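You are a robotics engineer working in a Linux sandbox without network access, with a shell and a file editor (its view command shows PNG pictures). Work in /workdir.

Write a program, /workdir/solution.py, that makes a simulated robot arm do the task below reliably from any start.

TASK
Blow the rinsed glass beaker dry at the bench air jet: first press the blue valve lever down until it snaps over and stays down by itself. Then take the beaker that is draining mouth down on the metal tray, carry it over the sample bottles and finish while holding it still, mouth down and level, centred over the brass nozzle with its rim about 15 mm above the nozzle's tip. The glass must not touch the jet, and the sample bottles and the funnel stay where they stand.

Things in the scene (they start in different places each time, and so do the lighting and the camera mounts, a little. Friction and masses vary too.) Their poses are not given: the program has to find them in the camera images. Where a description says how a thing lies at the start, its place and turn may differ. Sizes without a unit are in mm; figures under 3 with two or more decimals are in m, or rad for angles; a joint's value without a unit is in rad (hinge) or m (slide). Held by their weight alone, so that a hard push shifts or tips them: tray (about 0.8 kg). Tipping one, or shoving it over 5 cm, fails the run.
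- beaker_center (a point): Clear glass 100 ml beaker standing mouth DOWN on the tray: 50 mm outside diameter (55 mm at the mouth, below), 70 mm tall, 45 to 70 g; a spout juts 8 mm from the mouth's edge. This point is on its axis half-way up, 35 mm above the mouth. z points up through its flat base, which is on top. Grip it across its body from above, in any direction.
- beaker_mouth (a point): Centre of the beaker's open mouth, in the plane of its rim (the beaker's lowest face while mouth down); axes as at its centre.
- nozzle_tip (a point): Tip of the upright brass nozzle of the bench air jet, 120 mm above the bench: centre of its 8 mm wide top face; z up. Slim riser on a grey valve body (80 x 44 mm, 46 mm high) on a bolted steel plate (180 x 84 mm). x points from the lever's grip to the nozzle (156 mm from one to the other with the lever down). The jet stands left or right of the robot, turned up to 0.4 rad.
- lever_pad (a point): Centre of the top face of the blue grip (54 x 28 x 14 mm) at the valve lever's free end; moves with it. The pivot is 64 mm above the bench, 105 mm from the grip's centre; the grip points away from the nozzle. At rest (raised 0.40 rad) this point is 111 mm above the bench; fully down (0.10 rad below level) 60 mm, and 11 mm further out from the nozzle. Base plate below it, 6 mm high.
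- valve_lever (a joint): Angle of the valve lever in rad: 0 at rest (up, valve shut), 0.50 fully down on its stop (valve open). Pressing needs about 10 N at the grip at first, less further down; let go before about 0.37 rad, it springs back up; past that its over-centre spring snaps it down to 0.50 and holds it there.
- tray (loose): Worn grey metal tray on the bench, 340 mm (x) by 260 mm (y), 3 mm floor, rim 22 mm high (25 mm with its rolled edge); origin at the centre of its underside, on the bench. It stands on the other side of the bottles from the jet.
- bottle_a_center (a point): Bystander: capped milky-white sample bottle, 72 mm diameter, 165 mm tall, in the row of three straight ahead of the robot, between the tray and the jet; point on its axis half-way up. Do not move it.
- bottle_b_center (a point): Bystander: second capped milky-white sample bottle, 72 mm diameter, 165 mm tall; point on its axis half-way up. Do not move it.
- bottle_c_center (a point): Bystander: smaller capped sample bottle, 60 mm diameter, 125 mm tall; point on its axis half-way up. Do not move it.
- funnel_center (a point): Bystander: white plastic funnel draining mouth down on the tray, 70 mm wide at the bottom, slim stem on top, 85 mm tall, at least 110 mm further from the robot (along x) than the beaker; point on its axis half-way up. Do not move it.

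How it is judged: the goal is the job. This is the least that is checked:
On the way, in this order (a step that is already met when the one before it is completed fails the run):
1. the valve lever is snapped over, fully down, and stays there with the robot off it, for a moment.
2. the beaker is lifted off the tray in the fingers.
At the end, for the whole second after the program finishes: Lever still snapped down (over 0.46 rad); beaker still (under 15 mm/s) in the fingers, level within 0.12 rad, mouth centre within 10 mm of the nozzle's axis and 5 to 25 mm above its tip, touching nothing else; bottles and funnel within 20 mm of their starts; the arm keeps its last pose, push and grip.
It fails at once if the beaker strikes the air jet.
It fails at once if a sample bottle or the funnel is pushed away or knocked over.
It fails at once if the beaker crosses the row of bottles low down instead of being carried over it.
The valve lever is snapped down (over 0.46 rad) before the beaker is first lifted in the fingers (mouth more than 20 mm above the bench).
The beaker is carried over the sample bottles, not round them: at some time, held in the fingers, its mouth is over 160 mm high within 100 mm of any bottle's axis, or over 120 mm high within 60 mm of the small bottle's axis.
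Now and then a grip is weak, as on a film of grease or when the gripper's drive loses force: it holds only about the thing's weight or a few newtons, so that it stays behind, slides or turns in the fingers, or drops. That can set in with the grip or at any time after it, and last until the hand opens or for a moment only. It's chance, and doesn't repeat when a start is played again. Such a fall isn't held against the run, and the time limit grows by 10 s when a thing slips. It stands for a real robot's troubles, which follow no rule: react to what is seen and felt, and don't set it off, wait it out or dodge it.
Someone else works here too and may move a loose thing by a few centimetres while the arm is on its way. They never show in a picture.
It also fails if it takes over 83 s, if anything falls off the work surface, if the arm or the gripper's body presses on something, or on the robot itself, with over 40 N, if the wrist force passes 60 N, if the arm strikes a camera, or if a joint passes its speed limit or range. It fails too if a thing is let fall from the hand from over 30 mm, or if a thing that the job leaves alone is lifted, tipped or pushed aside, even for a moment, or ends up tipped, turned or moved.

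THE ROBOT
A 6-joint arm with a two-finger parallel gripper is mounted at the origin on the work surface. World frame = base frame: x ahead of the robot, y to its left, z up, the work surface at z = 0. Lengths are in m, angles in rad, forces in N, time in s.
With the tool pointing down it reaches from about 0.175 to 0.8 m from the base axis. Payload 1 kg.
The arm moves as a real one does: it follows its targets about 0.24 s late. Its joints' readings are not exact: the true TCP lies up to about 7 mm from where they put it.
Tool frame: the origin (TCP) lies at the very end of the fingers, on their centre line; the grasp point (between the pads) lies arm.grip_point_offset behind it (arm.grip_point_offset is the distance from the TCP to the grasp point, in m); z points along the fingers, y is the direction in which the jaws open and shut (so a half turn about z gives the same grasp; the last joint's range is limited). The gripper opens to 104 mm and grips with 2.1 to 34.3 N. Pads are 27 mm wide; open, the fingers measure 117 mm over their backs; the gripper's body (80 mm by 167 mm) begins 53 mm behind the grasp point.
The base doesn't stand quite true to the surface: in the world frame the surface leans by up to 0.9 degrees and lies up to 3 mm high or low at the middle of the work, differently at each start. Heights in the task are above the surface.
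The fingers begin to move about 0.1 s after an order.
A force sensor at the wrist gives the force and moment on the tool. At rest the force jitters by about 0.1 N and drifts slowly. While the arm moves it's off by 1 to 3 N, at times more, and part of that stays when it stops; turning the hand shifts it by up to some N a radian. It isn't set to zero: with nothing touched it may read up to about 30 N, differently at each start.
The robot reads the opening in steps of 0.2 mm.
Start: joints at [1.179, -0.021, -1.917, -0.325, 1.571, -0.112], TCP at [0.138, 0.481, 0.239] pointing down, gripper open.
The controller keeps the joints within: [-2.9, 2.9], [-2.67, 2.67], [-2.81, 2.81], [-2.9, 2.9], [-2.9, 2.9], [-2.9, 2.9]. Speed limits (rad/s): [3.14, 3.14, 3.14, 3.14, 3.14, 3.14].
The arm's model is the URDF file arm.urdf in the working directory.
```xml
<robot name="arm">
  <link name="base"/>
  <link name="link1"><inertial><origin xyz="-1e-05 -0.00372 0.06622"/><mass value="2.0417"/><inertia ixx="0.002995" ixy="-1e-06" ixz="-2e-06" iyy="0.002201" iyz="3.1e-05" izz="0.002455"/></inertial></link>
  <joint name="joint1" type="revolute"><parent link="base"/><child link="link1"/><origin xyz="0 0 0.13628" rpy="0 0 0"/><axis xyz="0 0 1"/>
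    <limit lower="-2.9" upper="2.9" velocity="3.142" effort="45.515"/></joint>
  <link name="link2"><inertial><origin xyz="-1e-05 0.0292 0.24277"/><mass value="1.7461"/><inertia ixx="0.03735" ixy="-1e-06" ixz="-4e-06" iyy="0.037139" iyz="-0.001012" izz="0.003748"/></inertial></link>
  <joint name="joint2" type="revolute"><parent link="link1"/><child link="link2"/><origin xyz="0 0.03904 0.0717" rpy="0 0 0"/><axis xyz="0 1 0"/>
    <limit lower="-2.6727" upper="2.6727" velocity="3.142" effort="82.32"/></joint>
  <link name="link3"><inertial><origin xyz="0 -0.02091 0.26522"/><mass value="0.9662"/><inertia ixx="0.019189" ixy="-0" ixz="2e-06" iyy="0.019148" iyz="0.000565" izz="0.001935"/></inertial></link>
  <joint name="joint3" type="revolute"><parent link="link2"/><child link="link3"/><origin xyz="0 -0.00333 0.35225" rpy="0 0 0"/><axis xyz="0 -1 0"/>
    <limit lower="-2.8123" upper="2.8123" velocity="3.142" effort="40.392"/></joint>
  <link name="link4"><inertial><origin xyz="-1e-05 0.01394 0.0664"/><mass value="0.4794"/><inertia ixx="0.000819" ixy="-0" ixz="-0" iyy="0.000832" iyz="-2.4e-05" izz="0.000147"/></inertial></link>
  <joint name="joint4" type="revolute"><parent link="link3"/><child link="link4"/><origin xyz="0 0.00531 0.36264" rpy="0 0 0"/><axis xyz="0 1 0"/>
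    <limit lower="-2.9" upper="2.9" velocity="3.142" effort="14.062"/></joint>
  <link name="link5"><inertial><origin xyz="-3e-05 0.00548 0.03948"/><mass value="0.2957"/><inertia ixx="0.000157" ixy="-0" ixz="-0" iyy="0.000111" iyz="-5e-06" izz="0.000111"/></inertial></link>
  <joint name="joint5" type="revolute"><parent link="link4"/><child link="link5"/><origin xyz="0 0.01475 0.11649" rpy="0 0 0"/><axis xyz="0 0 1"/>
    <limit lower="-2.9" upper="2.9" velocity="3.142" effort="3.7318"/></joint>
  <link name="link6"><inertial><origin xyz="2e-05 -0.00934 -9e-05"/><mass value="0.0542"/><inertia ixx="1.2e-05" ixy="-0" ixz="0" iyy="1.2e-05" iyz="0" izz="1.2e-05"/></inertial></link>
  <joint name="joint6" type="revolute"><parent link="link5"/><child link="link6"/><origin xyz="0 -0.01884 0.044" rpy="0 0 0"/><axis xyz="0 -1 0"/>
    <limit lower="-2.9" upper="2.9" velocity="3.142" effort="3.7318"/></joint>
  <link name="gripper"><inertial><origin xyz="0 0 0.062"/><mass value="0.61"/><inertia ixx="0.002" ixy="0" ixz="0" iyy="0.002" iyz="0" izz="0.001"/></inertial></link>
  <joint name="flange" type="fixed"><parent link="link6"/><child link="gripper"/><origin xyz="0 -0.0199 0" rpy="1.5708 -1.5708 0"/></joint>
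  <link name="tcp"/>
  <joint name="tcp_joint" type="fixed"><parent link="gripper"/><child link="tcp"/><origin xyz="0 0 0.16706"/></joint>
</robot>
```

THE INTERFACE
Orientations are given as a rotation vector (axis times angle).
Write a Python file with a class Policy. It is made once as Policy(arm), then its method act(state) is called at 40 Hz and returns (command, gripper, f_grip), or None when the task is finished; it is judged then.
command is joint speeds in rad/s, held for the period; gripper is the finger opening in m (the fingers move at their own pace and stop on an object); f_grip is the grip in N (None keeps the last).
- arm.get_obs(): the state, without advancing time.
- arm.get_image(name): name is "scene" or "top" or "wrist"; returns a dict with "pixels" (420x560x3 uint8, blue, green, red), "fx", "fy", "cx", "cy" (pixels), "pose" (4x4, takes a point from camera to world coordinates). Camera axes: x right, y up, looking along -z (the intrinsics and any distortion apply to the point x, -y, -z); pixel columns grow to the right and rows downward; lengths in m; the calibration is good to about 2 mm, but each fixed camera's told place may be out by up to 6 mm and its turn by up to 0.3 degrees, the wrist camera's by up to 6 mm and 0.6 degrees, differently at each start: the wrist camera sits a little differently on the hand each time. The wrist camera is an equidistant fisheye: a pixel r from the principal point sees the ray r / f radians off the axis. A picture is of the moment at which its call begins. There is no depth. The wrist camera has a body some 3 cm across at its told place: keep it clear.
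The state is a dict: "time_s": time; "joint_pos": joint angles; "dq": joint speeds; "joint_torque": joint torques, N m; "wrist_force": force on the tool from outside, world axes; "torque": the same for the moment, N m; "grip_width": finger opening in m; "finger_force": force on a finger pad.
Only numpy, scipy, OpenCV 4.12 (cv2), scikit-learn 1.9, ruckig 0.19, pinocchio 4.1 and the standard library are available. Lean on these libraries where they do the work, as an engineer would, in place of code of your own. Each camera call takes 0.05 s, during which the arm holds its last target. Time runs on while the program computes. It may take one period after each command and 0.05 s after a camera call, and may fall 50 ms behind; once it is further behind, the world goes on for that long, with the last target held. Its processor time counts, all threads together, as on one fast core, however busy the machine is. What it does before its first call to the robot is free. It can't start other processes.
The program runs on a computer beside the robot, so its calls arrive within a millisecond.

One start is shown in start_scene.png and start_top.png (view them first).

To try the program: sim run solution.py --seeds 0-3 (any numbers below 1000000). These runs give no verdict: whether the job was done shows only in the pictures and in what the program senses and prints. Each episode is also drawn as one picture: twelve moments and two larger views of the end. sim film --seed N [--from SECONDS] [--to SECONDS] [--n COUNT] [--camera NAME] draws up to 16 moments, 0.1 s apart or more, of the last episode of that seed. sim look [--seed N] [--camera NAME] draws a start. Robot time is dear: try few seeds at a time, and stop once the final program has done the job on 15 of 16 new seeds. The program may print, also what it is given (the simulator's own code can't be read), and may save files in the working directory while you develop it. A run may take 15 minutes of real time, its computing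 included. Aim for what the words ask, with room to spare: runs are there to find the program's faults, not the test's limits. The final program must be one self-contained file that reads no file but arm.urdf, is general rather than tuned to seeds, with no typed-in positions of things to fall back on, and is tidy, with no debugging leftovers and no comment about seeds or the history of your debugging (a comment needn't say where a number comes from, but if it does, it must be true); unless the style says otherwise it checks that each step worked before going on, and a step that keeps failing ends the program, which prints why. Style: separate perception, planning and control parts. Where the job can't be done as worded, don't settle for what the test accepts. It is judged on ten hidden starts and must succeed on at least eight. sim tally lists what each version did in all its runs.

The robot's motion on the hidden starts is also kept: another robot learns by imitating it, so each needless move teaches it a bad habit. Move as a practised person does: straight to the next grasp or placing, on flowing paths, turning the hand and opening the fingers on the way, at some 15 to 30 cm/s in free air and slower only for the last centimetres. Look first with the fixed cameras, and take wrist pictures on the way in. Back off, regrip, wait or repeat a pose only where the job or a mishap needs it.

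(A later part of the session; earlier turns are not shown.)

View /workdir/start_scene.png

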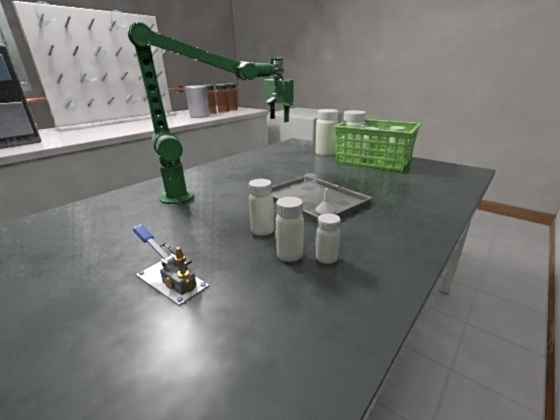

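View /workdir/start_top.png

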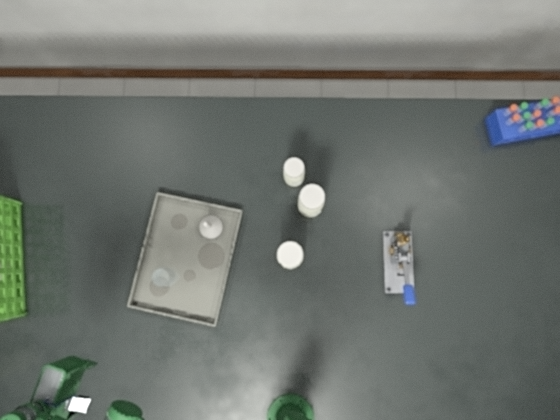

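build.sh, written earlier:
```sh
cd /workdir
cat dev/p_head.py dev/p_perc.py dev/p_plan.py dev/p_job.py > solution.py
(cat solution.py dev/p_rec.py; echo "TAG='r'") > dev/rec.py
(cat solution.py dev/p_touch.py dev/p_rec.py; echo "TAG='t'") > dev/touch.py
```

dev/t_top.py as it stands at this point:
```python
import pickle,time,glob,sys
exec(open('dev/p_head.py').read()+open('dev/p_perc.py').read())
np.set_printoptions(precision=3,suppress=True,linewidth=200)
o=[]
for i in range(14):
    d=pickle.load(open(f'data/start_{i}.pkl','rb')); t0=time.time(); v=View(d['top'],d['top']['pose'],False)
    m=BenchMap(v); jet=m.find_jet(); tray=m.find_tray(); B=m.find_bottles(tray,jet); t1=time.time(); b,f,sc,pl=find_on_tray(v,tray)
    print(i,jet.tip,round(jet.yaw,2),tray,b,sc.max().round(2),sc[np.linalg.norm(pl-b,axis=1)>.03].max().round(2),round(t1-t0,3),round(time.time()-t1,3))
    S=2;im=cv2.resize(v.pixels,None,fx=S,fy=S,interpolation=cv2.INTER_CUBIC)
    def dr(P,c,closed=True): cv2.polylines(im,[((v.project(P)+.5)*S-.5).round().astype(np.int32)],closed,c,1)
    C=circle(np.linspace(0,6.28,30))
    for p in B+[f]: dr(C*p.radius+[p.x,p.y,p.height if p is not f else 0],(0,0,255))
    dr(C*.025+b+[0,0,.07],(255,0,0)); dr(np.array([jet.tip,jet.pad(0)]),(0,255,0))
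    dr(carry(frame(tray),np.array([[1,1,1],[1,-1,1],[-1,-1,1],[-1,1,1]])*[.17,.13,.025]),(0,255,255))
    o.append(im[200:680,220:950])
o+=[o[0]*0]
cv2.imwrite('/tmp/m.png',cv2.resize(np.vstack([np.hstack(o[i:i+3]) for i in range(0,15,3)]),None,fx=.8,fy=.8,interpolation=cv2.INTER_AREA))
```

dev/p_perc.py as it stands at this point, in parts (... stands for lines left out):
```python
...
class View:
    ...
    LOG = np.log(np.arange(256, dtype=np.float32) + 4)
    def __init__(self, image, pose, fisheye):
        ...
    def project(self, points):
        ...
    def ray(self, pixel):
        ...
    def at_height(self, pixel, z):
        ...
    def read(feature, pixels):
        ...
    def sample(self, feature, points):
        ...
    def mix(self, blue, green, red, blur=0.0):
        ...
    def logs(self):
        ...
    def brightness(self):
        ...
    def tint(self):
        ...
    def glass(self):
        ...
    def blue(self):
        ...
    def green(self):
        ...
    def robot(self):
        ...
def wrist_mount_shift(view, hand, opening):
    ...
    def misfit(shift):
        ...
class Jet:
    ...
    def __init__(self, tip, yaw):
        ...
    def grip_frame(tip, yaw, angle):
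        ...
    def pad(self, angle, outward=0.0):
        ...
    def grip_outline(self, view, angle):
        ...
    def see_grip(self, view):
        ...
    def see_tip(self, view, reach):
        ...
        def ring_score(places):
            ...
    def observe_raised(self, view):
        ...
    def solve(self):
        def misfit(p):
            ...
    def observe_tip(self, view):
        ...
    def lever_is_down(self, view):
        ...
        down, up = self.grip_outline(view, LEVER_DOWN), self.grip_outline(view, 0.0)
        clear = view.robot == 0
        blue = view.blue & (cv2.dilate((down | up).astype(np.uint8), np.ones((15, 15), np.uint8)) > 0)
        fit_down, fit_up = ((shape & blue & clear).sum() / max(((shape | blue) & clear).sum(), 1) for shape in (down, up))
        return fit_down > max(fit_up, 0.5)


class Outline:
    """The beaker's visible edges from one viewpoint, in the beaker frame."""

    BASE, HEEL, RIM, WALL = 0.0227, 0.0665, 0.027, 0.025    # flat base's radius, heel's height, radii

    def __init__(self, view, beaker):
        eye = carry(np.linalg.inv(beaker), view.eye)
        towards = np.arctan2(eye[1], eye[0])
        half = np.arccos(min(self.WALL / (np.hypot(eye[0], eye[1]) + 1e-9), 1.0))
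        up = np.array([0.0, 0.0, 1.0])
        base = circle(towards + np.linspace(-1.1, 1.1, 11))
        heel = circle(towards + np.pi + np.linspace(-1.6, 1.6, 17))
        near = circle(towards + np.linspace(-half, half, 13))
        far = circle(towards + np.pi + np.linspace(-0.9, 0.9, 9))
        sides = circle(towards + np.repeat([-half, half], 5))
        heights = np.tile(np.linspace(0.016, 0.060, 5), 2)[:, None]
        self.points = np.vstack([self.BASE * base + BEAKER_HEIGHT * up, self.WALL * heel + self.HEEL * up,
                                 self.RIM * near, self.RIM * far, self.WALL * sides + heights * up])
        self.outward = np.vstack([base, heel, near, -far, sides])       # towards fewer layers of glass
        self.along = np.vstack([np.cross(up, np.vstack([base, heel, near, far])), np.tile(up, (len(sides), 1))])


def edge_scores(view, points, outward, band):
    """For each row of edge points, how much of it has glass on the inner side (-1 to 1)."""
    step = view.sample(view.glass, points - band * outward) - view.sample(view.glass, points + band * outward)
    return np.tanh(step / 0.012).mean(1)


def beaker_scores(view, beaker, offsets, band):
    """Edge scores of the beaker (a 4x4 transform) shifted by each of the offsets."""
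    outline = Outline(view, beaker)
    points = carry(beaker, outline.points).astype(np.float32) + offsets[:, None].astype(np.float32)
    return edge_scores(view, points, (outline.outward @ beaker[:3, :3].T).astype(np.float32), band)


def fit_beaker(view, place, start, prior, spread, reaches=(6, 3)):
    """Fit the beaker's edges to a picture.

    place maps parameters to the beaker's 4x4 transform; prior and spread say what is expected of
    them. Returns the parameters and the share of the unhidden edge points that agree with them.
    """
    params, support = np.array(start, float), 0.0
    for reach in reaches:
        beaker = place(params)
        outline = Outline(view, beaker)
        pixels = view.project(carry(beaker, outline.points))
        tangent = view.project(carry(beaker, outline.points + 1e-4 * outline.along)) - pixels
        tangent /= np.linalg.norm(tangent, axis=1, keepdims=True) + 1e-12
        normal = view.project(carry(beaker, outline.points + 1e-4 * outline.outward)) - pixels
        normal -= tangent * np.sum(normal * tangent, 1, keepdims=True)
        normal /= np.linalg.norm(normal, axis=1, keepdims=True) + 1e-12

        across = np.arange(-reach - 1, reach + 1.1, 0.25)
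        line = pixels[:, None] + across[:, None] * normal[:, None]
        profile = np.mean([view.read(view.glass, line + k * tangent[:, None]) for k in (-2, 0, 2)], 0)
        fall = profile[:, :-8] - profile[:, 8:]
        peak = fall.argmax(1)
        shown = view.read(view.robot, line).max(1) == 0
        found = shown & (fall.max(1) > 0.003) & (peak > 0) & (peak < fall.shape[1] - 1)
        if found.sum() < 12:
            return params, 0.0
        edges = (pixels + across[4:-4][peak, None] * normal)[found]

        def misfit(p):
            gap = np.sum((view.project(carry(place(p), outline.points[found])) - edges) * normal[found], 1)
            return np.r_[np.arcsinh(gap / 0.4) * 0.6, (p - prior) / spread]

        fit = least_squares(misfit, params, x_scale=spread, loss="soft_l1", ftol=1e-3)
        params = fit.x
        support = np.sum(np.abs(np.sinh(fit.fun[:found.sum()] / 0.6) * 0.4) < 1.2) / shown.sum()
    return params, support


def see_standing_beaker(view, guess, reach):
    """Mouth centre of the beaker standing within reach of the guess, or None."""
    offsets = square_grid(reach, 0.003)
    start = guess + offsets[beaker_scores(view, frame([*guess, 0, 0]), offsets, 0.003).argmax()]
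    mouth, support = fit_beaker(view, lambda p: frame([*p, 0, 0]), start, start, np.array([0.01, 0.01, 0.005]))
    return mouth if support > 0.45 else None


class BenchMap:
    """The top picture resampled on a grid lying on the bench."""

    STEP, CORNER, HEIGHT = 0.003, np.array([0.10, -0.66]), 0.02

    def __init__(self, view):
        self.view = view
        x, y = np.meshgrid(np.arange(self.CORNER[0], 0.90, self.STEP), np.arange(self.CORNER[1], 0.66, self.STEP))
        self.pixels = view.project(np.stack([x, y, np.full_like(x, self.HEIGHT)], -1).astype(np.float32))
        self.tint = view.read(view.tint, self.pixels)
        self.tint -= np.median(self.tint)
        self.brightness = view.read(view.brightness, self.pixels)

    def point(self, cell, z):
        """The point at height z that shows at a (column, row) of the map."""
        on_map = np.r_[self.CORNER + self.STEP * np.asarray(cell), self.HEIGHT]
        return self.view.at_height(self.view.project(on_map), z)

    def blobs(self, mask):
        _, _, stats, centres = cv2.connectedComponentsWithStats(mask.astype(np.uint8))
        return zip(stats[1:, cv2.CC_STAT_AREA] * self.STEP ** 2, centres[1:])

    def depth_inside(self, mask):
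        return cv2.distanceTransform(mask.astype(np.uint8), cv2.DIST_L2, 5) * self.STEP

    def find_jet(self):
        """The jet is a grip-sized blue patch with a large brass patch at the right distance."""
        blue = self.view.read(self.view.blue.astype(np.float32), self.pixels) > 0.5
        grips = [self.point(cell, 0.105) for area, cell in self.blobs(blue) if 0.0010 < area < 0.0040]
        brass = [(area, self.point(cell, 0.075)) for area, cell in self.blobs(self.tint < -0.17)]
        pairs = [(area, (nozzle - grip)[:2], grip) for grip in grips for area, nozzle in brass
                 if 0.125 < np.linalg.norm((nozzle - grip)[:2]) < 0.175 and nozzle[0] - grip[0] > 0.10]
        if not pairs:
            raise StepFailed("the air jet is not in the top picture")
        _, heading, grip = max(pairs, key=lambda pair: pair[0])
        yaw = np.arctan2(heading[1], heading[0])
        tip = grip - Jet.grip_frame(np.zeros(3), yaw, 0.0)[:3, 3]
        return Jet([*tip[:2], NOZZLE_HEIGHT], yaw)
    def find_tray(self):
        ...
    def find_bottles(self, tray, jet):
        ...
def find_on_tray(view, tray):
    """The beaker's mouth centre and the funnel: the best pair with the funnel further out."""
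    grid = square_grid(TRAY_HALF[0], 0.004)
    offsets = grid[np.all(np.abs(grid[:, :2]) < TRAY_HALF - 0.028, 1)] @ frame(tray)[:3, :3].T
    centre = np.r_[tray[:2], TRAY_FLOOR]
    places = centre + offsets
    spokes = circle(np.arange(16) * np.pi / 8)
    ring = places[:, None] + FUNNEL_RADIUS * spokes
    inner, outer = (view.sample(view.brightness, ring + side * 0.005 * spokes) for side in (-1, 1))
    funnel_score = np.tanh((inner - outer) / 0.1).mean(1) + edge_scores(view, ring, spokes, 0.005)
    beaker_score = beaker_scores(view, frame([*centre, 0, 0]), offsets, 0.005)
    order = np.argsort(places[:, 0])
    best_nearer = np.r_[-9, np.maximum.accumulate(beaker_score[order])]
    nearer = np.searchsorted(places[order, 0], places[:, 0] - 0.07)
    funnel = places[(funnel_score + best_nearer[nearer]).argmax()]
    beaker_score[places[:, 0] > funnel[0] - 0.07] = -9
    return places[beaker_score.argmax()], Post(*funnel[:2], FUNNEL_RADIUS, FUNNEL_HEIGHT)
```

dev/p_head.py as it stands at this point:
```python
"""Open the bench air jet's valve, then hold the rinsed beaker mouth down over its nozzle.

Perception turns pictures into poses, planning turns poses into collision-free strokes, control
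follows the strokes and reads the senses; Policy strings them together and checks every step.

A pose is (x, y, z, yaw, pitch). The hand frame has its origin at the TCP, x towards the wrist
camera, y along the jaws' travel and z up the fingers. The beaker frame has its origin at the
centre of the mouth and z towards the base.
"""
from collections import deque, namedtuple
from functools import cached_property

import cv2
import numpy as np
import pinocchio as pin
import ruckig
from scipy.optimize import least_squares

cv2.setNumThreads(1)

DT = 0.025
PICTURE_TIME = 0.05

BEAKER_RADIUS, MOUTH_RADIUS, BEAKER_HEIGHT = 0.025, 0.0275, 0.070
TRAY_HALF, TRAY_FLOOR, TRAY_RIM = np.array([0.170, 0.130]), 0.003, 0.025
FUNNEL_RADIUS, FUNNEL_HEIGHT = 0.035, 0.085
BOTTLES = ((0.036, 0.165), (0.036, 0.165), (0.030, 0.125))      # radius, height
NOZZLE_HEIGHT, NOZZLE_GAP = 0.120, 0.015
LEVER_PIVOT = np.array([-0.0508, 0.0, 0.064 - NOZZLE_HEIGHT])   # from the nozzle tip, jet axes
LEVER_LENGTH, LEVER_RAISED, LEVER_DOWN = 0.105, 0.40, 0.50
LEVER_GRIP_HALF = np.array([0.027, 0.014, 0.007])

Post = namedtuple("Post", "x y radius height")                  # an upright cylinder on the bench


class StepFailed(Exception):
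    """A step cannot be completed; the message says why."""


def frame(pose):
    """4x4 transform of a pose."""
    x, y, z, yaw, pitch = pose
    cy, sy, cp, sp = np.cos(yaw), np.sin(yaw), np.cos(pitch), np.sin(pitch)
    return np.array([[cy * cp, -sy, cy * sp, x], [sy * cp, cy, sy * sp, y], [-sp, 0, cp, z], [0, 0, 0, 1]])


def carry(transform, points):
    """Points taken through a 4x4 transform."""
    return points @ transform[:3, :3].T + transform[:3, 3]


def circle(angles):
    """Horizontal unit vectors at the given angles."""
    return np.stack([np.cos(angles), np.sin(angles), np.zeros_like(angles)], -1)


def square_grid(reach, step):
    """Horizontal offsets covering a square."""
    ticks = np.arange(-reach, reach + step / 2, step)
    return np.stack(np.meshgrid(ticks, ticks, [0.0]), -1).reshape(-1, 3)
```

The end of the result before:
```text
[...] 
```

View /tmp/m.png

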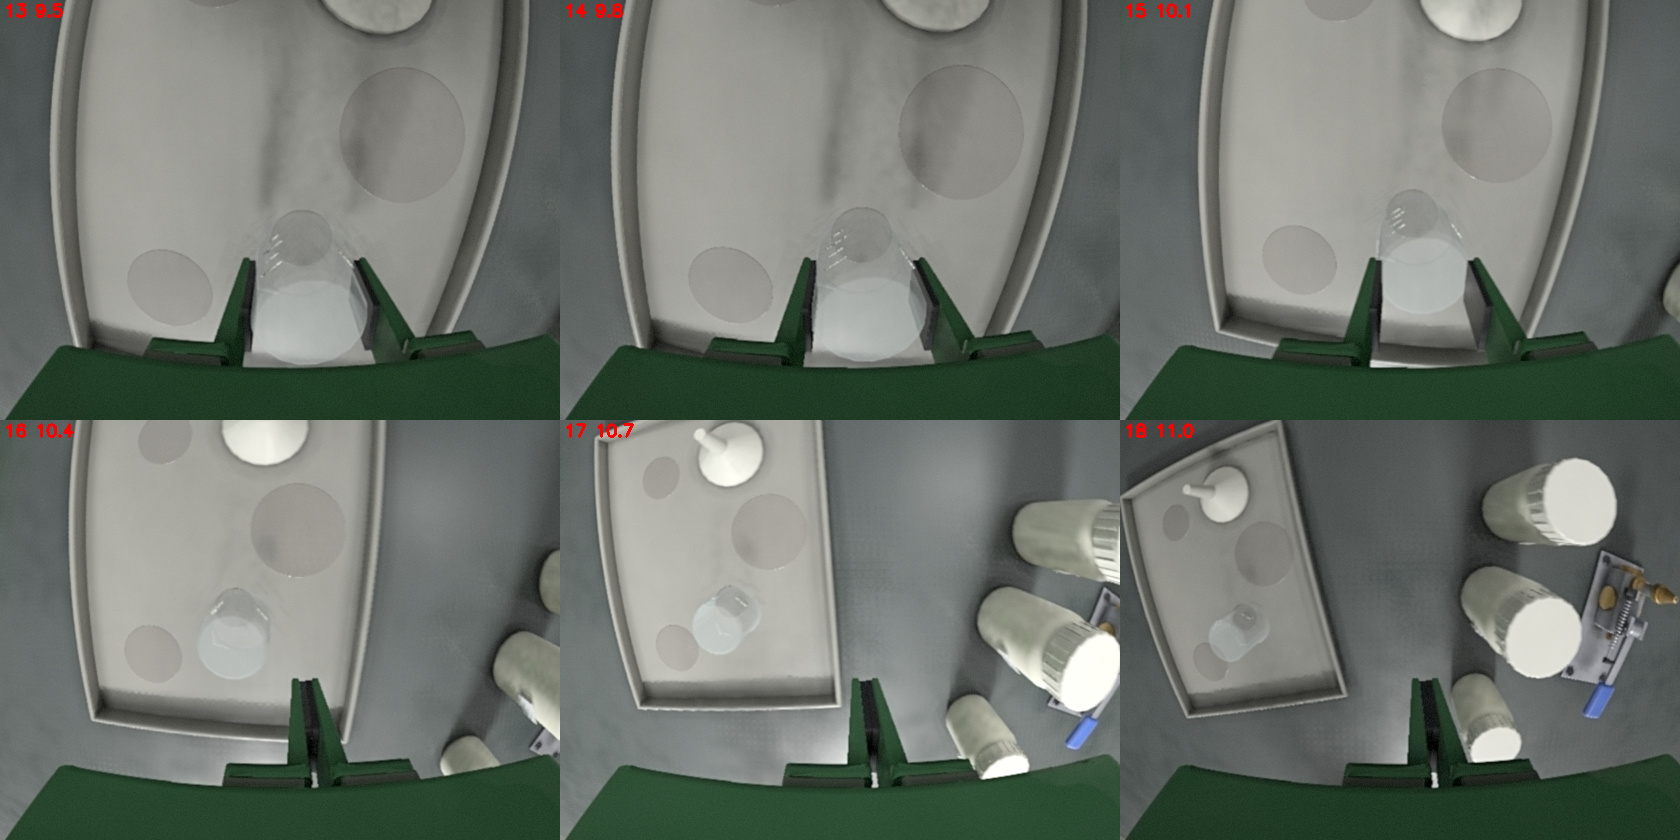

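```bash
cd /workdir; python - <<'E'
s=open('dev/p_perc.py').read()
a=s.index('class Outline:'); b=s.index('class BenchMap')
s=s[:a]+'''class Outline:
    """The beaker's visible edges from one viewpoint, in the beaker frame.

    points lie on the edges, along runs with them, and outward crosses them, square to the line of
    sight, towards the side with fewer layers of glass.
    """

    BASE, HEEL, RIM = 0.0227, 0.0665, 0.027     # the flat base's radius, the heel's height, the rim's radius

    def __init__(self, view, beaker, density=1):
        eye = carry(np.linalg.inv(beaker), view.eye)
        towards = np.arctan2(eye[1], eye[0])
        half = np.arccos(min(BEAKER_RADIUS / (np.hypot(eye[0], eye[1]) + 1e-9), 1.0))
        up = np.array([0.0, 0.0, 1.0])

        def arc(middle, span, count, radius, height, sense=1):
            spokes = circle(middle + np.linspace(-span, span, count * density))
            return radius * spokes + height * up, np.cross(up, spokes), sense * spokes

        sides = circle(towards + np.repeat([-half, half], 5 * density))
        heights = np.tile(np.linspace(0.016, 0.060, 5 * density), 2)[:, None]
        edges = [(BEAKER_RADIUS * sides + heights * up, np.tile(up, (len(sides), 1)), sides),
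                 arc(towards, half, 13, self.RIM, 0.0),
                 arc(towards + np.pi, 0.9, 9, self.RIM, 0.0, -np.sign(eye[2])),
                 arc(towards, 1.1, 11, self.BASE, BEAKER_HEIGHT)]
        if eye[2] > BEAKER_HEIGHT:
            edges.append(arc(towards + np.pi, 1.6, 17, BEAKER_RADIUS, self.HEEL))
        self.points, self.along, rough = (np.vstack(part) for part in zip(*edges))
        if eye[2] < 0:
            rough[len(sides):len(sides) + 13 * density] *= -1
        outward = np.cross(self.along, self.points - eye)
        outward *= np.sign(np.sum(outward * rough, 1, keepdims=True))
        self.outward = outward / (np.linalg.norm(outward, axis=1, keepdims=True) + 1e-12)


def edge_scores(view, feature, points, outward, band):
    """For each row of edge points, how much of it has the feature higher on the inner side (-1 to 1)."""
    step = view.sample(feature, points - band * outward) - view.sample(feature, points + band * outward)
    return np.tanh(step / 0.012).mean(1)


def beaker_scores(view, beaker, offsets, band, feature=None):
    """Edge scores of the beaker (a 4x4 transform) shifted by each of the offsets."""
    outline = Outline(view, beaker)
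    points = carry(beaker, outline.points).astype(np.float32) + offsets[:, None].astype(np.float32)
    outward = (outline.outward @ beaker[:3, :3].T).astype(np.float32)
    return edge_scores(view, view.glass if feature is None else feature, points, outward, band)


def fit_beaker(view, place, start, spread, reaches=(6, 3)):
    """Fit the beaker's edges to a picture.

    place maps parameters to the beaker's 4x4 transform; spread is how far they may stray from the
    start. Returns the parameters and the share of the unhidden edge points that agree with them.
    """
    params, support = np.array(start, float), 0.0
    for reach in reaches:
        beaker = place(params)
        outline = Outline(view, beaker, density=2)
        pixels = view.project(carry(beaker, outline.points))
        normal = view.project(carry(beaker, outline.points + 1e-4 * outline.outward)) - pixels
        normal /= np.linalg.norm(normal, axis=1, keepdims=True) + 1e-12
        tangent = normal[:, ::-1] * [1, -1]

        across = np.arange(-reach - 1, reach + 1.1, 0.25)
        line = pixels[:, None] + across[:, None] * normal[:, None]
        profile = np.mean([view.read(view.glass, line + k * tangent[:, None]) for k in (-1.5, 0, 1.5)], 0)
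        fall = profile[:, :-8] - profile[:, 8:]
        peak = fall.argmax(1)
        shown = view.read(view.robot, line).max(1) == 0
        found = shown & (fall.max(1) > 0.003) & (peak > 0) & (peak < fall.shape[1] - 1)
        if found.sum() < 20:
            return params, 0.0
        edges = (pixels + across[4:-4][peak, None] * normal)[found]

        def gaps(p):
            return np.sum((view.project(carry(place(p), outline.points[found])) - edges) * normal[found], 1)

        params = least_squares(lambda p: np.r_[gaps(p), (p - start) / spread], params,
                               x_scale=spread, loss="cauchy", f_scale=0.8, ftol=1e-3).x
        support = np.sum(np.abs(gaps(params)) < 1.3) / shown.sum()
    return params, support


def see_standing_beaker(view, guess, reach):
    """Mouth centre of the beaker standing within reach of the guess, or None."""
    offsets = square_grid(reach, 0.003)
    start = guess + offsets[beaker_scores(view, frame([*guess, 0, 0]), offsets, 0.003).argmax()]
    mouth, support = fit_beaker(view, lambda p: frame([*p, 0, 0]), start, np.array([0.01, 0.01, 0.005]))
    return mouth, support


def slipped(held, slip):
    """The beaker's transform in the hand after a slip: a shift (x, y, z) and a turn about the pads."""
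    return frame([slip[0], slip[1], slip[2] + PAD_HEIGHT, 0, slip[3]]) @ frame([0, 0, -PAD_HEIGHT, 0, 0]) @ held


def see_slip(view, hand, held):
    outline = Outline(view, hand @ held, density=2)
    drops, turns = np.arange(-0.030, 0.0031, 0.0015), np.arange(-0.30, 0.301, 0.03)
    turned = [hand @ slipped(held, [0, 0, 0, turn]) for turn in turns]
    points = np.array([carry(beaker, outline.points) for beaker in turned], np.float32)
    points = points[:, None] + (drops[:, None, None] * hand[:3, 2]).astype(np.float32)
    outward = (outline.outward @ (hand @ held)[:3, :3].T).astype(np.float32)
    scores = edge_scores(view, view.glass, points.reshape(-1, *outward.shape), outward, 0.001).reshape(len(turns), -1)
    turn, drop = np.unravel_index(scores.argmax(), scores.shape)
    spread = np.array([0.002, 0.001, 0.003, 0.03])
    a=fit_beaker(view, lambda p: hand @ slipped(held, p), np.zeros(4), spread, (3,))
    b=fit_beaker(view, lambda p: hand @ slipped(held, p), np.array([0, 0, drops[drop], turns[turn]]), spread, (3,))
    return scores[10,20],scores.max(),drops[drop], turns[turn],a,b


'''+s[b:]
s=s.replace("edge_scores(view, ring, spokes","edge_scores(view, view.glass, ring, spokes")
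open('dev/p_perc.py','w').write(s)
s=open('dev/p_head.py').read()
s=s.replace("BEAKER_RADIUS, MOUTH_RADIUS, BEAKER_HEIGHT = 0.025, 0.0275, 0.070","PAD_HEIGHT = 0.0115                                             # of the grasp point above the TCP\nBEAKER_RADIUS, BEAKER_HEIGHT = 0.025, 0.070").replace("PICTURE_TIME = 0.05\n","")
open('dev/p_head.py','w').write(s)
E
sh dev/build.sh; cat > dev/t_h.py <<'E'
exec(open('dev/lib.py').read())
for n in 't_2273 t_0634 r_1998 r_2024 r_2473 r_1626 r_1127 r_1995 r_3792 r_2309'.split():
    d=load(n); print(n,d['extra']); mo=None;held=None;row=[]
    for m in d['im']:
        if m['cam']!='wrist': continue
        v=V(m)
        if m['op']==GRIP_OPENING:
            mo=m['mouth'] if mo is None else mo
            p,s=see_standing_beaker(v,mo,.05); row.append((*(p*1000).round(1).tolist(),round(s,2)))
            if s>.4: mo=p
        elif mo is not None and m['st']['grip_width']>.03:
            if held is None: print(row); held=np.linalg.inv(m['hand'])@frame([*mo,K.pose(m['st']['joint_pos'])[3],0]); held[1,3]=0
            t0=time.time(); s0,s1,dz,tn,a,b=see_slip(v,m['hand'],held)
            print('  %.1f null %.2f best %.2f at %5.1f %5.2f'%(m['t'],s0,s1,dz*1000,tn),a[0]*1000,'%.2f'%a[1],b[0]*1000,'%.2f'%b[1],'%.3f'%(time.time()-t0))
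E
OMP_NUM_THREADS=1 python dev/t_h.py
```

```text
t_2273 {'zt': 0.11246796821868921, 'zb': 0.0008923567807918309}
[(572.6, 266.9, 0.5, 0.74), (572.5, 266.5, -1.1, 0.7), (572.8, 265.9, -1.9, 0.67), (572.9, 265.3, -2.1, 0.65), (572.8, 265.3, -2.1, 0.68), (572.8, 265.3, -1.9, 0.66), (573.0, 265.4, -1.0, 0.61), (573.3, 265.7, -0.4, 0.62), (573.0, 265.6, -0.4, 0.66)]
  22.6 null 0.72 best 0.75 at   1.5 -0.03 [-0.2  0.3  1.1 -6. ] 0.71 [-0.1  0.3  1.2 -7.4] 0.64 0.016
  22.9 null 0.72 best 0.75 at   1.5 -0.00 [-0.3  0.3  1.  -3.2] 0.74 [-0.3  0.4  1.  -1.8] 0.71 0.017
  23.2 null 0.72 best 0.73 at   1.5 -0.03 [ 0.3  0.6  1.6 -9.7] 0.69 [  0.3   0.5   1.6 -12.5] 0.67 0.017
  23.5 null 0.74 best 0.77 at   1.5 -0.00 [ 0.1  0.4  1.6 -5.3] 0.77 [-0.   0.4  1.4 -3.7] 0.80 0.019
  23.8 null 0.78 best 0.81 at   1.5 -0.00 [ 0.2  0.5  1.8 -2.8] 0.81 [ 0.2  0.6  1.9 -2.2] 0.85 0.018
  24.1 null 0.81 best 0.83 at   1.5 -0.00 [ 0.3  0.5  1.9 -1.6] 0.76 [ 0.2  0.5  1.8 -2.6] 0.80 0.023
  24.4 null 0.67 best 0.70 at   1.5 -0.03 [  0.2   0.3   1.4 -12.3] 0.71 [  0.4   0.4   1.5 -16. ] 0.69 0.018
  24.7 null 0.67 best 0.68 at   1.5 -0.00 [ 0.1  0.4  1.4 -6.8] 0.70 [ 0.1  0.5  1.7 -5.6] 0.72 0.015
  25.0 null 0.62 best 0.62 at   0.0 -0.00 [  0.1   0.3   1.2 -11.9] 0.57 [-0.  0.  0. -0.] 0.43 0.013
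  25.3 null 0.58 best 0.64 at   3.0 -0.00 [  0.3   0.4   1.3 -12. ] 0.54 [-0.2  0.3  1.2  0.9] 0.53 0.018
  25.6 null 0.52 best 0.58 at   1.5  0.03 [ 0.1  0.4  1.2 -5.3] 0.50 [-0.3  0.4  1.1 13.2] 0.46 0.019
  25.9 null 0.49 best 0.52 at   3.0 -0.03 [-0.2  0.3  1.  -5.3] 0.52 [ -0.6   0.2   0.8 -11.2] 0.47 0.022
  26.2 null 0.51 best 0.53 at   0.0 -0.03 [ -0.1   0.4   1.1 -10.7] 0.49 [ -0.1   0.3   1.  -14.7] 0.48 0.021
  26.5 null 0.55 best 0.57 at   1.5 -0.00 [ 0.3  0.5  1.4 -1.1] 0.51 [-0.2  0.4  1.  -4.4] 0.53 0.021
  26.8 null 0.51 best 0.53 at   1.5 -0.00 [ 0.3  0.6  1.4 -0.5] 0.51 [0.1 0.5 1.4 0.2] 0.50 0.018
  26.9 null 0.51 best 0.53 at   1.5 -0.00 [0.3 0.5 1.4 1. ] 0.49 [0.1 0.5 1.3 0.4] 0.48 0.039
t_0634 {'zt': 0.11354842934105602, 'zb': -0.0041161220506569784}
[(388.2, 249.2, -4.0, 0.68), (388.0, 249.2, -6.8, 0.61), (389.1, 248.1, -7.6, 0.64), (390.1, 248.6, -5.3, 0.63), (389.8, 248.2, -6.1, 0.69), (390.1, 247.8, -5.7, 0.68), (390.2, 247.8, -5.5, 0.64), (390.7, 247.7, -4.7, 0.68), (391.0, 247.7, -4.3, 0.65)]
  23.0 null 0.80 best 0.81 at   1.5 -0.00 [-0.2 -0.   0.8 -2.4] 0.66 [-0.3  0.   1.   3.9] 0.66 0.011
  23.3 null 0.79 best 0.80 at   1.5 -0.00 [-0.3  0.   0.8  0.4] 0.66 [0.1 0.2 2.  7.9] 0.69 0.011
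  23.6 null 0.75 best 0.75 at   0.0 -0.00 [-0.4  0.   0.9  1.5] 0.66 [-0. -0.  0. -0.] 0.39 0.010
  23.9 null 0.81 best 0.81 at   0.0 -0.00 [-0.3 -0.1  0.6 -4.4] 0.75 [-0. -0.  0. -0.] 0.60 0.010
  24.2 null 0.90 best 0.90 at   0.0 -0.00 [ 0.1  0.1  1.2 -7.6] 0.87 [-0. -0.  0. -0.] 0.63 0.010
  24.5 null 0.88 best 0.88 at   0.0 -0.00 [ 0.   0.   1.1 -7.1] 0.89 [-0. -0.  0. -0.] 0.65 0.010
  24.8 null 0.78 best 0.78 at   0.0 -0.03 [ 0.2  0.1  1.1 -8.1] 0.59 [  0.1   0.1   1.1 -13.2] 0.60 0.011
  25.1 null 0.80 best 0.81 at   1.5 -0.00 [ 0.2  0.1  1.2 -7.9] 0.81 [ 0.2  0.1  1.3 -7.3] 0.81 0.011
  25.4 null 0.69 best 0.73 at   1.5 -0.00 [ -0.1  -0.1   0.6 -11.3] 0.70 [-0.1 -0.   0.7 -9.9] 0.72 0.012
  25.7 null 0.67 best 0.69 at   1.5 -0.00 [  0.1  -0.1   0.7 -10.3] 0.59 [  0.   -0.    0.7 -10.2] 0.59 0.012
  26.0 null 0.70 best 0.72 at   1.5 -0.00 [  0.1  -0.    0.8 -12.5] 0.61 [ 0.1  0.1  0.9 -9.4] 0.56 0.012
  26.3 null 0.60 best 0.64 at   1.5 -0.03 [ -0.2  -0.1   0.4 -13.2] 0.57 [  0.    0.    0.7 -18.7] 0.52 0.013
  26.6 null 0.68 best 0.69 at   1.5 -0.00 [ 0.  -0.   0.6 -7.7] 0.62 [ 0.   0.   0.7 -8.4] 0.62 0.012
  26.9 null 0.66 best 0.67 at   1.5 -0.00 [ -0.   -0.1   0.5 -10.2] 0.62 [-0.  -0.   0.7 -9.5] 0.58 0.012
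  27.2 null 0.57 best 0.59 at   1.5 -0.00 [-0.1 -0.1  0.5 -8.5] 0.50 [-0.  -0.1  0.7 -8.3] 0.51 0.013
  27.5 null 0.55 best 0.60 at   1.5 -0.00 [-0.  -0.2  0.5 -8.4] 0.53 [ 0.  -0.   0.8 -7.3] 0.51 0.012
  27.8 null 0.53 best 0.59 at   1.5 -0.00 [ 0.  -0.1  0.5 -9.3] 0.50 [ 0.  -0.1  0.5 -8.8] 0.51 0.012
  28.1 null 0.51 best 0.56 at   1.5 -0.00 [ -0.   -0.1   0.5 -10. ] 0.51 [ 0.  -0.1  0.7 -6.3] 0.52 0.019
  28.2 null 0.51 best 0.56 at   1.5 -0.00 [ -0.1  -0.2   0.4 -13. ] 0.50 [-0.  -0.1  0.7 -9.8] 0.50 0.019
r_1998 None
[(589.1, -284.6, 2.5, 0.71), (588.2, -286.1, 1.8, 0.68), (587.1, -286.9, 0.2, 0.63), (586.3, -287.3, -0.9, 0.72), (585.9, -287.2, -1.0, 0.67), (587.3, -287.6, 1.1, 0.63), (586.6, -287.7, 0.2, 0.64)]
  8.3 null 0.62 best 0.64 at  -1.5 -0.00 [ 1.2  0.1  1.6 13. ] 0.70 [ 1.2  0.1  1.3 10.2] 0.70 0.021
  8.6 null 0.60 best 0.62 at  -1.5 -0.00 [ 1.2  0.2  1.8 16. ] 0.68 [ 1.   0.   1.1 11.5] 0.64 0.015
  8.9 null 0.60 best 0.62 at  -1.5 -0.00 [1.2 0.  1.6 9.3] 0.70 [ 0.9 -0.   1.   5.8] 0.71 0.011
  9.2 null 0.59 best 0.60 at   0.0  0.03 [ 0.8  0.1  1.5 17.9] 0.71 [ 0.9  0.1  2.1 27.1] 0.79 0.011
  9.5 null 0.64 best 0.65 at  -1.5 -0.00 [ 1.   0.3  1.8 14.8] 0.79 [ 0.9  0.2  1.5 13.1] 0.78 0.012
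  9.8 null 0.66 best 0.67 at  -1.5 -0.00 [1.3 0.1 1.8 7.3] 0.82 [1.3 0.1 1.7 8.3] 0.81 0.012
  10.1 null 0.60 best 0.61 at   0.0  0.03 [ 0.8  0.1  1.2 13.9] 0.71 [ 0.6  0.1  1.  17.1] 0.71 0.013
  10.4 null 0.70 best 0.70 at   0.0 -0.00 [1.3 0.1 1.8 9.6] 0.92 [ 0.  0.  0. -0.] 0.72 0.011
  10.7 null 0.61 best 0.61 at   0.0 -0.00 [1.2 0.1 1.6 9.9] 0.83 [ 0.  0.  0. -0.] 0.64 0.010
  11.0 null 0.50 best 0.52 at  -1.5 -0.00 [ 1.2 -0.   1.6  7. ] 0.69 [1.2 0.  1.4 5.3] 0.66 0.012
  11.3 null 0.46 best 0.46 at   0.0 -0.00 [ 1.2  0.   1.8 10.1] 0.65 [ 0. -0.  0. -0.] 0.54 0.012
  11.6 null 0.48 best 0.50 at  -1.5  0.03 [ 1.1  0.   1.5 10.4] 0.74 [ 1.1  0.   1.5 10.1] 0.69 0.012
  11.9 null 0.51 best 0.51 at  -1.5 -0.00 [ 1.2  0.   1.6 11.3] 0.74 [ 1.1  0.1  1.6 10.8] 0.72 0.013
  12.2 null 0.57 best 0.57 at  -1.5 -0.00 [1.2 0.  1.5 6.5] 0.68 [1.4 0.1 1.7 5.7] 0.69 0.015
  12.5 null 0.51 best 0.55 at  -1.5  0.03 [1.1 0.  1.5 9.5] 0.72 [ 1.2  0.1  1.6 13.6] 0.70 0.013
  12.8 null 0.49 best 0.52 at  -1.5  0.03 [1.2 0.  1.5 6.7] 0.65 [1.1 0.  1.4 8.2] 0.61 0.012
  13.1 null 0.48 best 0.52 at  -1.5  0.03 [1.2 0.1 1.7 7.5] 0.65 [1.1 0.  1.4 8.9] 0.62 0.013
  13.1 null 0.46 best 0.51 at  -1.5  0.03 [1.3 0.  1.6 6.8] 0.65 [1.2 0.  1.4 8.2] 0.61 0.014
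r_2024 None
[(542.6, -308.4, -3.6, 0.58), (545.2, -307.4, 2.7, 0.6), (540.2, -310.7, -9.9, 0.43), (540.3, -310.6, -9.1, 0.48), (540.8, -311.0, -7.6, 0.5), (540.6, -310.9, -7.7, 0.45), (541.1, -311.2, -7.1, 0.47)]
  8.2 null 0.40 best 0.40 at   0.0 -0.00 [ 0.7  0.5  1.1 -3.1] 0.51 [ 0.  0.  0. -0.] 0.45 0.011
  8.6 null 0.38 best 0.38 at   0.0 -0.00 [ 0.8  0.5  1.1 -2.7] 0.49 [ 0.  0.  0. -0.] 0.43 0.011
  8.8 null 0.34 best 0.35 at   1.5  0.03 [0.5 0.4 0.8 3.8] 0.45 [-0.1  0.7  1.8 32.6] 0.48 0.011
  9.2 null 0.32 best 0.32 at   1.5  0.03 [ 1.1  0.6  1.7 -1.5] 0.41 [ 0.2  0.6  1.5 20.6] 0.46 0.012
  9.4 null 0.39 best 0.39 at   0.0 -0.00 [0.4 0.5 0.9 6.9] 0.60 [ 0.  0.  0. -0.] 0.53 0.010
  9.8 null 0.51 best 0.51 at   0.0 -0.00 [0.5 0.6 1.1 8. ] 0.70 [ 0.  0.  0. -0.] 0.63 0.010
  10.1 null 0.47 best 0.47 at   0.0 -0.00 [0.4 0.6 1.  9.1] 0.66 [-0.  0.  0. -0.] 0.58 0.010
  10.3 null 0.38 best 0.38 at   0.0 -0.00 [ 0.6  0.8  1.5 10.4] 0.60 [ 0.  0.  0. -0.] 0.42 0.010
  10.7 null 0.38 best 0.38 at   0.0 -0.00 [0.6 0.7 0.9 7.9] 0.57 [ 0.  0.  0. -0.] 0.47 0.011
  10.9 null 0.34 best 0.35 at   1.5 -0.00 [0.4 0.6 0.7 9.2] 0.51 [0.5 0.7 1.  8.9] 0.48 0.014
  11.2 null 0.39 best 0.39 at   0.0 -0.00 [0.5 0.6 0.8 6.8] 0.62 [ 0.  0.  0. -0.] 0.52 0.012
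  11.6 null 0.36 best 0.36 at   0.0 -0.00 [0.6 0.8 1.1 9.2] 0.62 [ 0.  0.  0. -0.] 0.50 0.012
  11.8 null 0.42 best 0.42 at   0.0 -0.00 [0.4 0.6 0.6 9. ] 0.62 [ 0.  0.  0. -0.] 0.54 0.012
  12.2 null 0.46 best 0.46 at   0.0 -0.00 [0.5 0.6 0.7 7.9] 0.61 [ 0.  0.  0. -0.] 0.53 0.010
  12.2 null 0.45 best 0.45 at   0.0 -0.00 [0.4 0.7 0.8 9. ] 0.61 [ 0.  0.  0. -0.] 0.53 0.010
r_2473 None
[(451.9, 306.8, 4.0, 0.7), (453.5, 305.6, 3.9, 0.7), (453.6, 304.8, 1.9, 0.74), (454.1, 304.7, 2.8, 0.69), (454.5, 304.6, 3.1, 0.68), (454.6, 304.7, 3.4, 0.68), (455.0, 304.8, 3.5, 0.61)]
  9.2 null 0.82 best 0.82 at   0.0 -0.00 [ 0.5 -0.   1.1 12.3] 0.70 [ 0. -0.  0.  0.] 0.64 0.010
  9.5 null 0.82 best 0.82 at   0.0 -0.00 [ 0.6  0.   1.2 10.8] 0.71 [-0. -0.  0.  0.] 0.63 0.010
  9.8 null 0.79 best 0.79 at   0.0 -0.00 [ 0.8 -0.2  1.4  9.4] 0.75 [-0. -0.  0. -0.] 0.64 0.010
  10.1 null 0.79 best 0.79 at   0.0 -0.00 [ 0.2 -0.2  0.7 13.5] 0.74 [-0. -0.  0. -0.] 0.55 0.010
  10.4 null 0.76 best 0.77 at   0.0  0.03 [ 0.4 -0.2  0.9 15.1] 0.66 [ 0.3 -0.   0.9 19.1] 0.71 0.012
  10.7 null 0.83 best 0.83 at   0.0 -0.00 [ 0.6 -0.   1.2 13.4] 0.80 [-0. -0.  0. -0.] 0.66 0.010
  11.0 null 0.81 best 0.81 at   0.0 -0.00 [ 0.7  0.1  0.9 11.1] 0.69 [ 0.  0.  0. -0.] 0.66 0.011
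  11.3 null 0.77 best 0.77 at   0.0 -0.00 [ 0.6 -0.2  0.8  9.5] 0.59 [ 0. -0.  0. -0.] 0.55 0.011
  11.6 null 0.66 best 0.68 at   0.0 -0.12 [ 0.9 -0.   1.4  4. ] 0.52 [   0.8    0.2    1.5 -105.8] 0.39 0.012
  11.9 null 0.64 best 0.66 at   1.5  0.03 [1.  0.1 1.7 9.3] 0.57 [ 0.7 -0.   1.5 17. ] 0.51 0.012
  12.2 null 0.63 best 0.66 at   1.5  0.03 [ 0.8 -0.1  1.4 11.7] 0.50 [ 0.7 -0.1  1.6 17.6] 0.44 0.012
  12.5 null 0.56 best 0.58 at   1.5  0.03 [ 1.1 -0.   1.7  7.9] 0.45 [ 0.7 -0.1  1.5 20.3] 0.43 0.011
  12.7 null 0.58 best 0.58 at   0.0 -0.00 [1.1 0.  1.7 1.5] 0.47 [-0. -0.  0. -0.] 0.39 0.010
r_1626 None
[(597.9, 230.4, 0.2, 0.75), (598.7, 228.9, 0.2, 0.85), (599.7, 227.8, 0.7, 0.85), (600.4, 227.5, 1.8, 0.84), (600.6, 227.5, 1.9, 0.77), (600.8, 227.4, 2.0, 0.85), (600.9, 227.6, 2.0, 0.88)]
  9.2 null 0.79 best 0.79 at   0.0 -0.00 [0.6 0.2 0.5 4.7] 0.76 [ 0.  0.  0. -0.] 0.71 0.011
  9.5 null 0.80 best 0.80 at   0.0 -0.00 [0.4 0.1 0.2 4.8] 0.77 [ 0.  0.  0. -0.] 0.75 0.011
  9.8 null 0.77 best 0.77 at   0.0 -0.00 [0.5 0.1 0.2 3.1] 0.69 [ 0.  0.  0. -0.] 0.63 0.011
  10.1 null 0.74 best 0.75 at  -1.5 -0.00 [0.8 0.2 1.1 5.2] 0.64 [0.5 0.  0.3 0.4] 0.65 0.015
  10.4 null 0.76 best 0.78 at  -1.5 -0.00 [0.5 0.1 0.5 3.1] 0.69 [0.6 0.1 0.6 1.8] 0.71 0.012
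  10.7 null 0.77 best 0.79 at  -1.5 -0.00 [0.7 0.2 0.9 5.6] 0.75 [0.8 0.2 1.  5.1] 0.76 0.011
  11.0 null 0.70 best 0.71 at  -1.5 -0.00 [0.5 0.1 0.7 6.1] 0.65 [0.5 0.1 0.6 4.9] 0.69 0.011
  11.3 null 0.66 best 0.70 at  -1.5 -0.00 [0.7 0.1 0.6 3.6] 0.63 [0.6 0.  0.4 2.7] 0.64 0.012
  11.6 null 0.62 best 0.65 at  -1.5 -0.00 [0.7 0.1 0.8 5.3] 0.59 [0.7 0.1 0.8 4.1] 0.59 0.011
  11.9 null 0.57 best 0.58 at  -1.5 -0.00 [0.4 0.1 0.6 7.2] 0.55 [0.7 0.2 0.8 3.5] 0.54 0.012
  12.2 null 0.50 best 0.50 at   0.0 -0.00 [ 0.9  0.2  1.  -0.3] 0.51 [ 0.  0.  0. -0.] 0.48 0.012
  12.5 null 0.45 best 0.47 at  -1.5 -0.00 [0.7 0.1 0.8 1.7] 0.52 [ 0.7  0.1  0.8 -0.3] 0.53 0.013
  12.6 null 0.45 best 0.46 at  -1.5 -0.03 [ 0.7  0.1  0.8 -0.2] 0.49 [  1.    0.1   0.8 -10.7] 0.46 0.013
r_1127 None
[(473.2, 294.1, -1.6, 0.78), (473.9, 293.7, -2.1, 0.73), (473.8, 292.8, -3.7, 0.63), (474.1, 292.3, -2.7, 0.67), (474.4, 292.6, -2.0, 0.63), (474.2, 292.7, -2.1, 0.67), (474.2, 292.7, -1.7, 0.67)]
  9.5 null 0.73 best 0.75 at   0.0  0.03 [ 0.6  0.5  0.8 13. ] 0.75 [ 0.5  0.5  0.9 17.2] 0.71 0.012
  9.8 null 0.70 best 0.76 at  -3.0 -0.00 [ 0.7  0.5 -1.   3.5] 0.55 [ 1.1  0.6 -0.7  9.3] 0.73 0.012
  10.1 null -0.22 best 0.35 at -28.5 -0.09 [-0.1 -0.4 -0.1 18. ] 0.19 [  1.3   0.7 -26.9 -71.7] 0.34 0.011
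r_1995 None
[(573.9, 296.7, -4.4, 0.67), (574.6, 296.9, -7.8, 0.59), (575.0, 295.9, -6.6, 0.59), (575.1, 295.7, -5.3, 0.65), (574.9, 295.3, -5.9, 0.64), (574.6, 295.0, -6.2, 0.68), (574.7, 295.1, -5.8, 0.69)]
  9.4 null 0.72 best 0.72 at   0.0 -0.00 [-0.1  0.3  0.3  9. ] 0.72 [-0.  0.  0. -0.] 0.72 0.012
  9.7 null 0.72 best 0.72 at   0.0 -0.00 [-0.1  0.4  0.3  9.7] 0.70 [-0.  0.  0. -0.] 0.62 0.012
  10.0 null 0.64 best 0.64 at   0.0 -0.00 [-0.2  0.3  0.2 10.7] 0.62 [-0.  0.  0. -0.] 0.62 0.013
  10.3 null 0.60 best 0.60 at   0.0 -0.00 [-0.4  0.2  0.1 12.3] 0.60 [ 0.  0.  0. -0.] 0.56 0.012
  10.6 null 0.61 best 0.62 at   0.0  0.03 [-0.5  0.1  0.1 17.5] 0.65 [-0.4  0.2  0.2 21.6] 0.69 0.015
  10.9 null 0.61 best 0.61 at   0.0 -0.00 [ 0.   0.3  0.6 10.6] 0.72 [-0.  0.  0. -0.] 0.65 0.014
  11.2 null 0.62 best 0.64 at   1.5  0.03 [-0.2  0.2  0.2  9.4] 0.61 [-0.3  0.2  0.4 14.1] 0.60 0.014
  11.5 null 0.62 best 0.62 at   0.0 -0.00 [-0.   0.2  0.5  5.7] 0.72 [-0.  0.  0. -0.] 0.74 0.012
  11.8 null 0.55 best 0.58 at   0.0  0.03 [-0.   0.3  0.5  9.2] 0.74 [ 0.1  0.3  0.6 11.9] 0.69 0.016
  12.1 null 0.51 best 0.51 at   0.0 -0.00 [-0.1  0.3  0.3  4.8] 0.64 [-0.  0.  0. -0.] 0.62 0.015
  12.4 null 0.48 best 0.48 at   0.0 -0.00 [ 0.1  0.4  0.6 10.6] 0.63 [-0.  0.  0. -0.] 0.58 0.014
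  12.7 null 0.54 best 0.54 at   0.0 -0.00 [-0.1  0.3  0.4  9.8] 0.66 [-0.  0.  0. -0.] 0.60 0.014
r_3792 None
[(523.4, -282.0, -2.2, 0.71), (522.9, -283.0, -3.4, 0.65), (521.9, -283.3, -3.0, 0.57), (522.0, -283.5, -1.8, 0.57), (522.5, -283.8, -0.8, 0.55), (522.5, -284.0, -0.8, 0.52), (521.4, -283.0, -2.7, 0.48)]
  8.0 null 0.62 best 0.63 at   0.0  0.03 [ 1.  -0.1  1.4 14.8] 0.60 [ 1.  -0.1  1.8 22. ] 0.55 0.013
  8.3 null 0.61 best 0.63 at   0.0  0.03 [ 1.1 -0.   1.6 14.4] 0.55 [ 0.7 -0.   1.6 27.8] 0.54 0.012
  8.6 null 0.56 best 0.59 at   0.0  0.03 [ 1.8 -0.   2.2  5.7] 0.52 [ 0.6 -0.1  1.7 33. ] 0.55 0.013
  8.9 null 0.60 best 0.61 at   0.0  0.03 [ 1.   0.1  2.1 26.7] 0.50 [ 0.8 -0.   2.  33. ] 0.58 0.012
  9.2 null 0.63 best 0.64 at   0.0  0.03 [ 1.5  0.1  2.2 13.4] 0.61 [ 1.6  0.1  2.5 16.3] 0.64 0.011
  9.5 null 0.71 best 0.71 at   0.0 -0.00 [ 1.5  0.1  2.3 13.9] 0.74 [ 0.  0.  0. -0.] 0.57 0.012
  9.8 null 0.58 best 0.61 at   1.5 -0.00 [ 1.4  0.   2.2 15.5] 0.67 [ 1.3 -0.   2.2 13.1] 0.61 0.011
  10.1 null 0.69 best 0.69 at   0.0 -0.00 [ 1.6  0.1  2.4 12.1] 0.72 [ 0.  0.  0. -0.] 0.53 0.010
  10.4 null 0.61 best 0.61 at   0.0 -0.00 [ 1.4  0.1  2.2 16.6] 0.71 [ 0.  0.  0. -0.] 0.55 0.011
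  10.7 null 0.67 best 0.67 at   0.0 -0.00 [ 1.5  0.1  2.2 14.4] 0.68 [ 0. -0.  0. -0.] 0.52 0.010
  11.0 null 0.55 best 0.55 at   0.0 -0.00 [ 1.5  0.2  2.3 17.4] 0.65 [ 0. -0.  0. -0.] 0.48 0.010
  11.3 null 0.52 best 0.52 at   0.0 -0.00 [ 1.4  0.1  2.1 17. ] 0.59 [ 0. -0.  0. -0.] 0.44 0.010
  11.6 null 0.50 best 0.50 at   0.0 -0.00 [ 1.4  0.1  2.2 16.5] 0.60 [ 0. -0.  0. -0.] 0.45 0.011
  11.8 null 0.50 best 0.50 at   0.0 -0.00 [ 1.5  0.2  2.3 15.4] 0.61 [ 0.  0.  0. -0.] 0.49 0.010
r_2309 None
[(522.9, -393.3, -1.3, 0.81), (522.8, -393.1, -2.2, 0.7), (521.9, -392.1, -4.5, 0.65), (521.6, -391.0, -4.5, 0.6), (521.5, -390.7, -4.5, 0.63), (521.8, -390.8, -3.9, 0.62), (522.0, -390.9, -3.6, 0.62)]
  8.4 null 0.63 best 0.63 at   0.0 -0.00 [ 0.6  0.6  1.4 -1.2] 0.64 [-0.  0.  0. -0.] 0.55 0.014
  8.7 null 0.64 best 0.64 at   0.0 -0.03 [ 0.5  0.6  1.4 -2.6] 0.68 [ 0.5  0.5  1.3 -3.2] 0.68 0.014
  9.0 null 0.58 best 0.58 at   0.0 -0.00 [ 0.6  0.7  1.6 -0.6] 0.59 [-0.  0.  0. -0.] 0.47 0.012
  9.3 null 0.61 best 0.61 at   0.0 -0.03 [0.5 0.7 1.7 2.5] 0.63 [  1.1   0.7   2.  -10.5] 0.61 0.013
  9.6 null 0.65 best 0.65 at   0.0 -0.03 [ 0.6  0.6  1.5 -3.5] 0.70 [ 0.8  0.6  1.6 -6. ] 0.67 0.012
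  9.9 null 0.65 best 0.65 at   0.0 -0.00 [0.7 0.7 1.7 0.6] 0.67 [-0.  0.  0. -0.] 0.52 0.011
  10.2 null 0.71 best 0.71 at   0.0 -0.00 [0.8 0.7 1.9 0.3] 0.76 [-0.  0.  0. -0.] 0.56 0.012
  10.5 null 0.67 best 0.67 at   0.0 -0.00 [0.9 0.6 1.9 3.4] 0.70 [-0.  0.  0. -0.] 0.51 0.017
  10.8 null 0.62 best 0.62 at   0.0 -0.00 [ 0.7  0.6  1.8 -2.2] 0.71 [-0.  0.  0. -0.] 0.50 0.012
  11.1 null 0.67 best 0.67 at   0.0 -0.00 [0.9 0.5 1.8 1.3] 0.75 [-0.  0.  0. -0.] 0.56 0.010
  11.4 null 0.64 best 0.64 at   0.0 -0.00 [0.8 0.6 1.7 2.5] 0.75 [-0.  0.  0. -0.] 0.57 0.010
  11.7 null 0.65 best 0.65 at   0.0 -0.00 [0.8 0.6 1.6 0.6] 0.75 [-0.  0.  0. -0.] 0.56 0.010
  12.0 null 0.63 best 0.63 at   0.0 -0.00 [0.7 0.6 1.6 4.7] 0.64 [-0.  0.  0. -0.] 0.51 0.010
  12.3 null 0.61 best 0.61 at   0.0 -0.00 [ 1.1  0.7  1.9 -3.9] 0.71 [-0.  0.  0. -0.] 0.51 0.010
  12.6 null 0.66 best 0.66 at   0.0 -0.00 [0.7 0.6 1.5 3.7] 0.68 [-0.  0.  0. -0.] 0.54 0.011
  12.8 null 0.66 best 0.66 at   0.0 -0.00 [0.7 0.6 1.6 2.2] 0.69 [-0.  0.  0. -0.] 0.56 0.010
```

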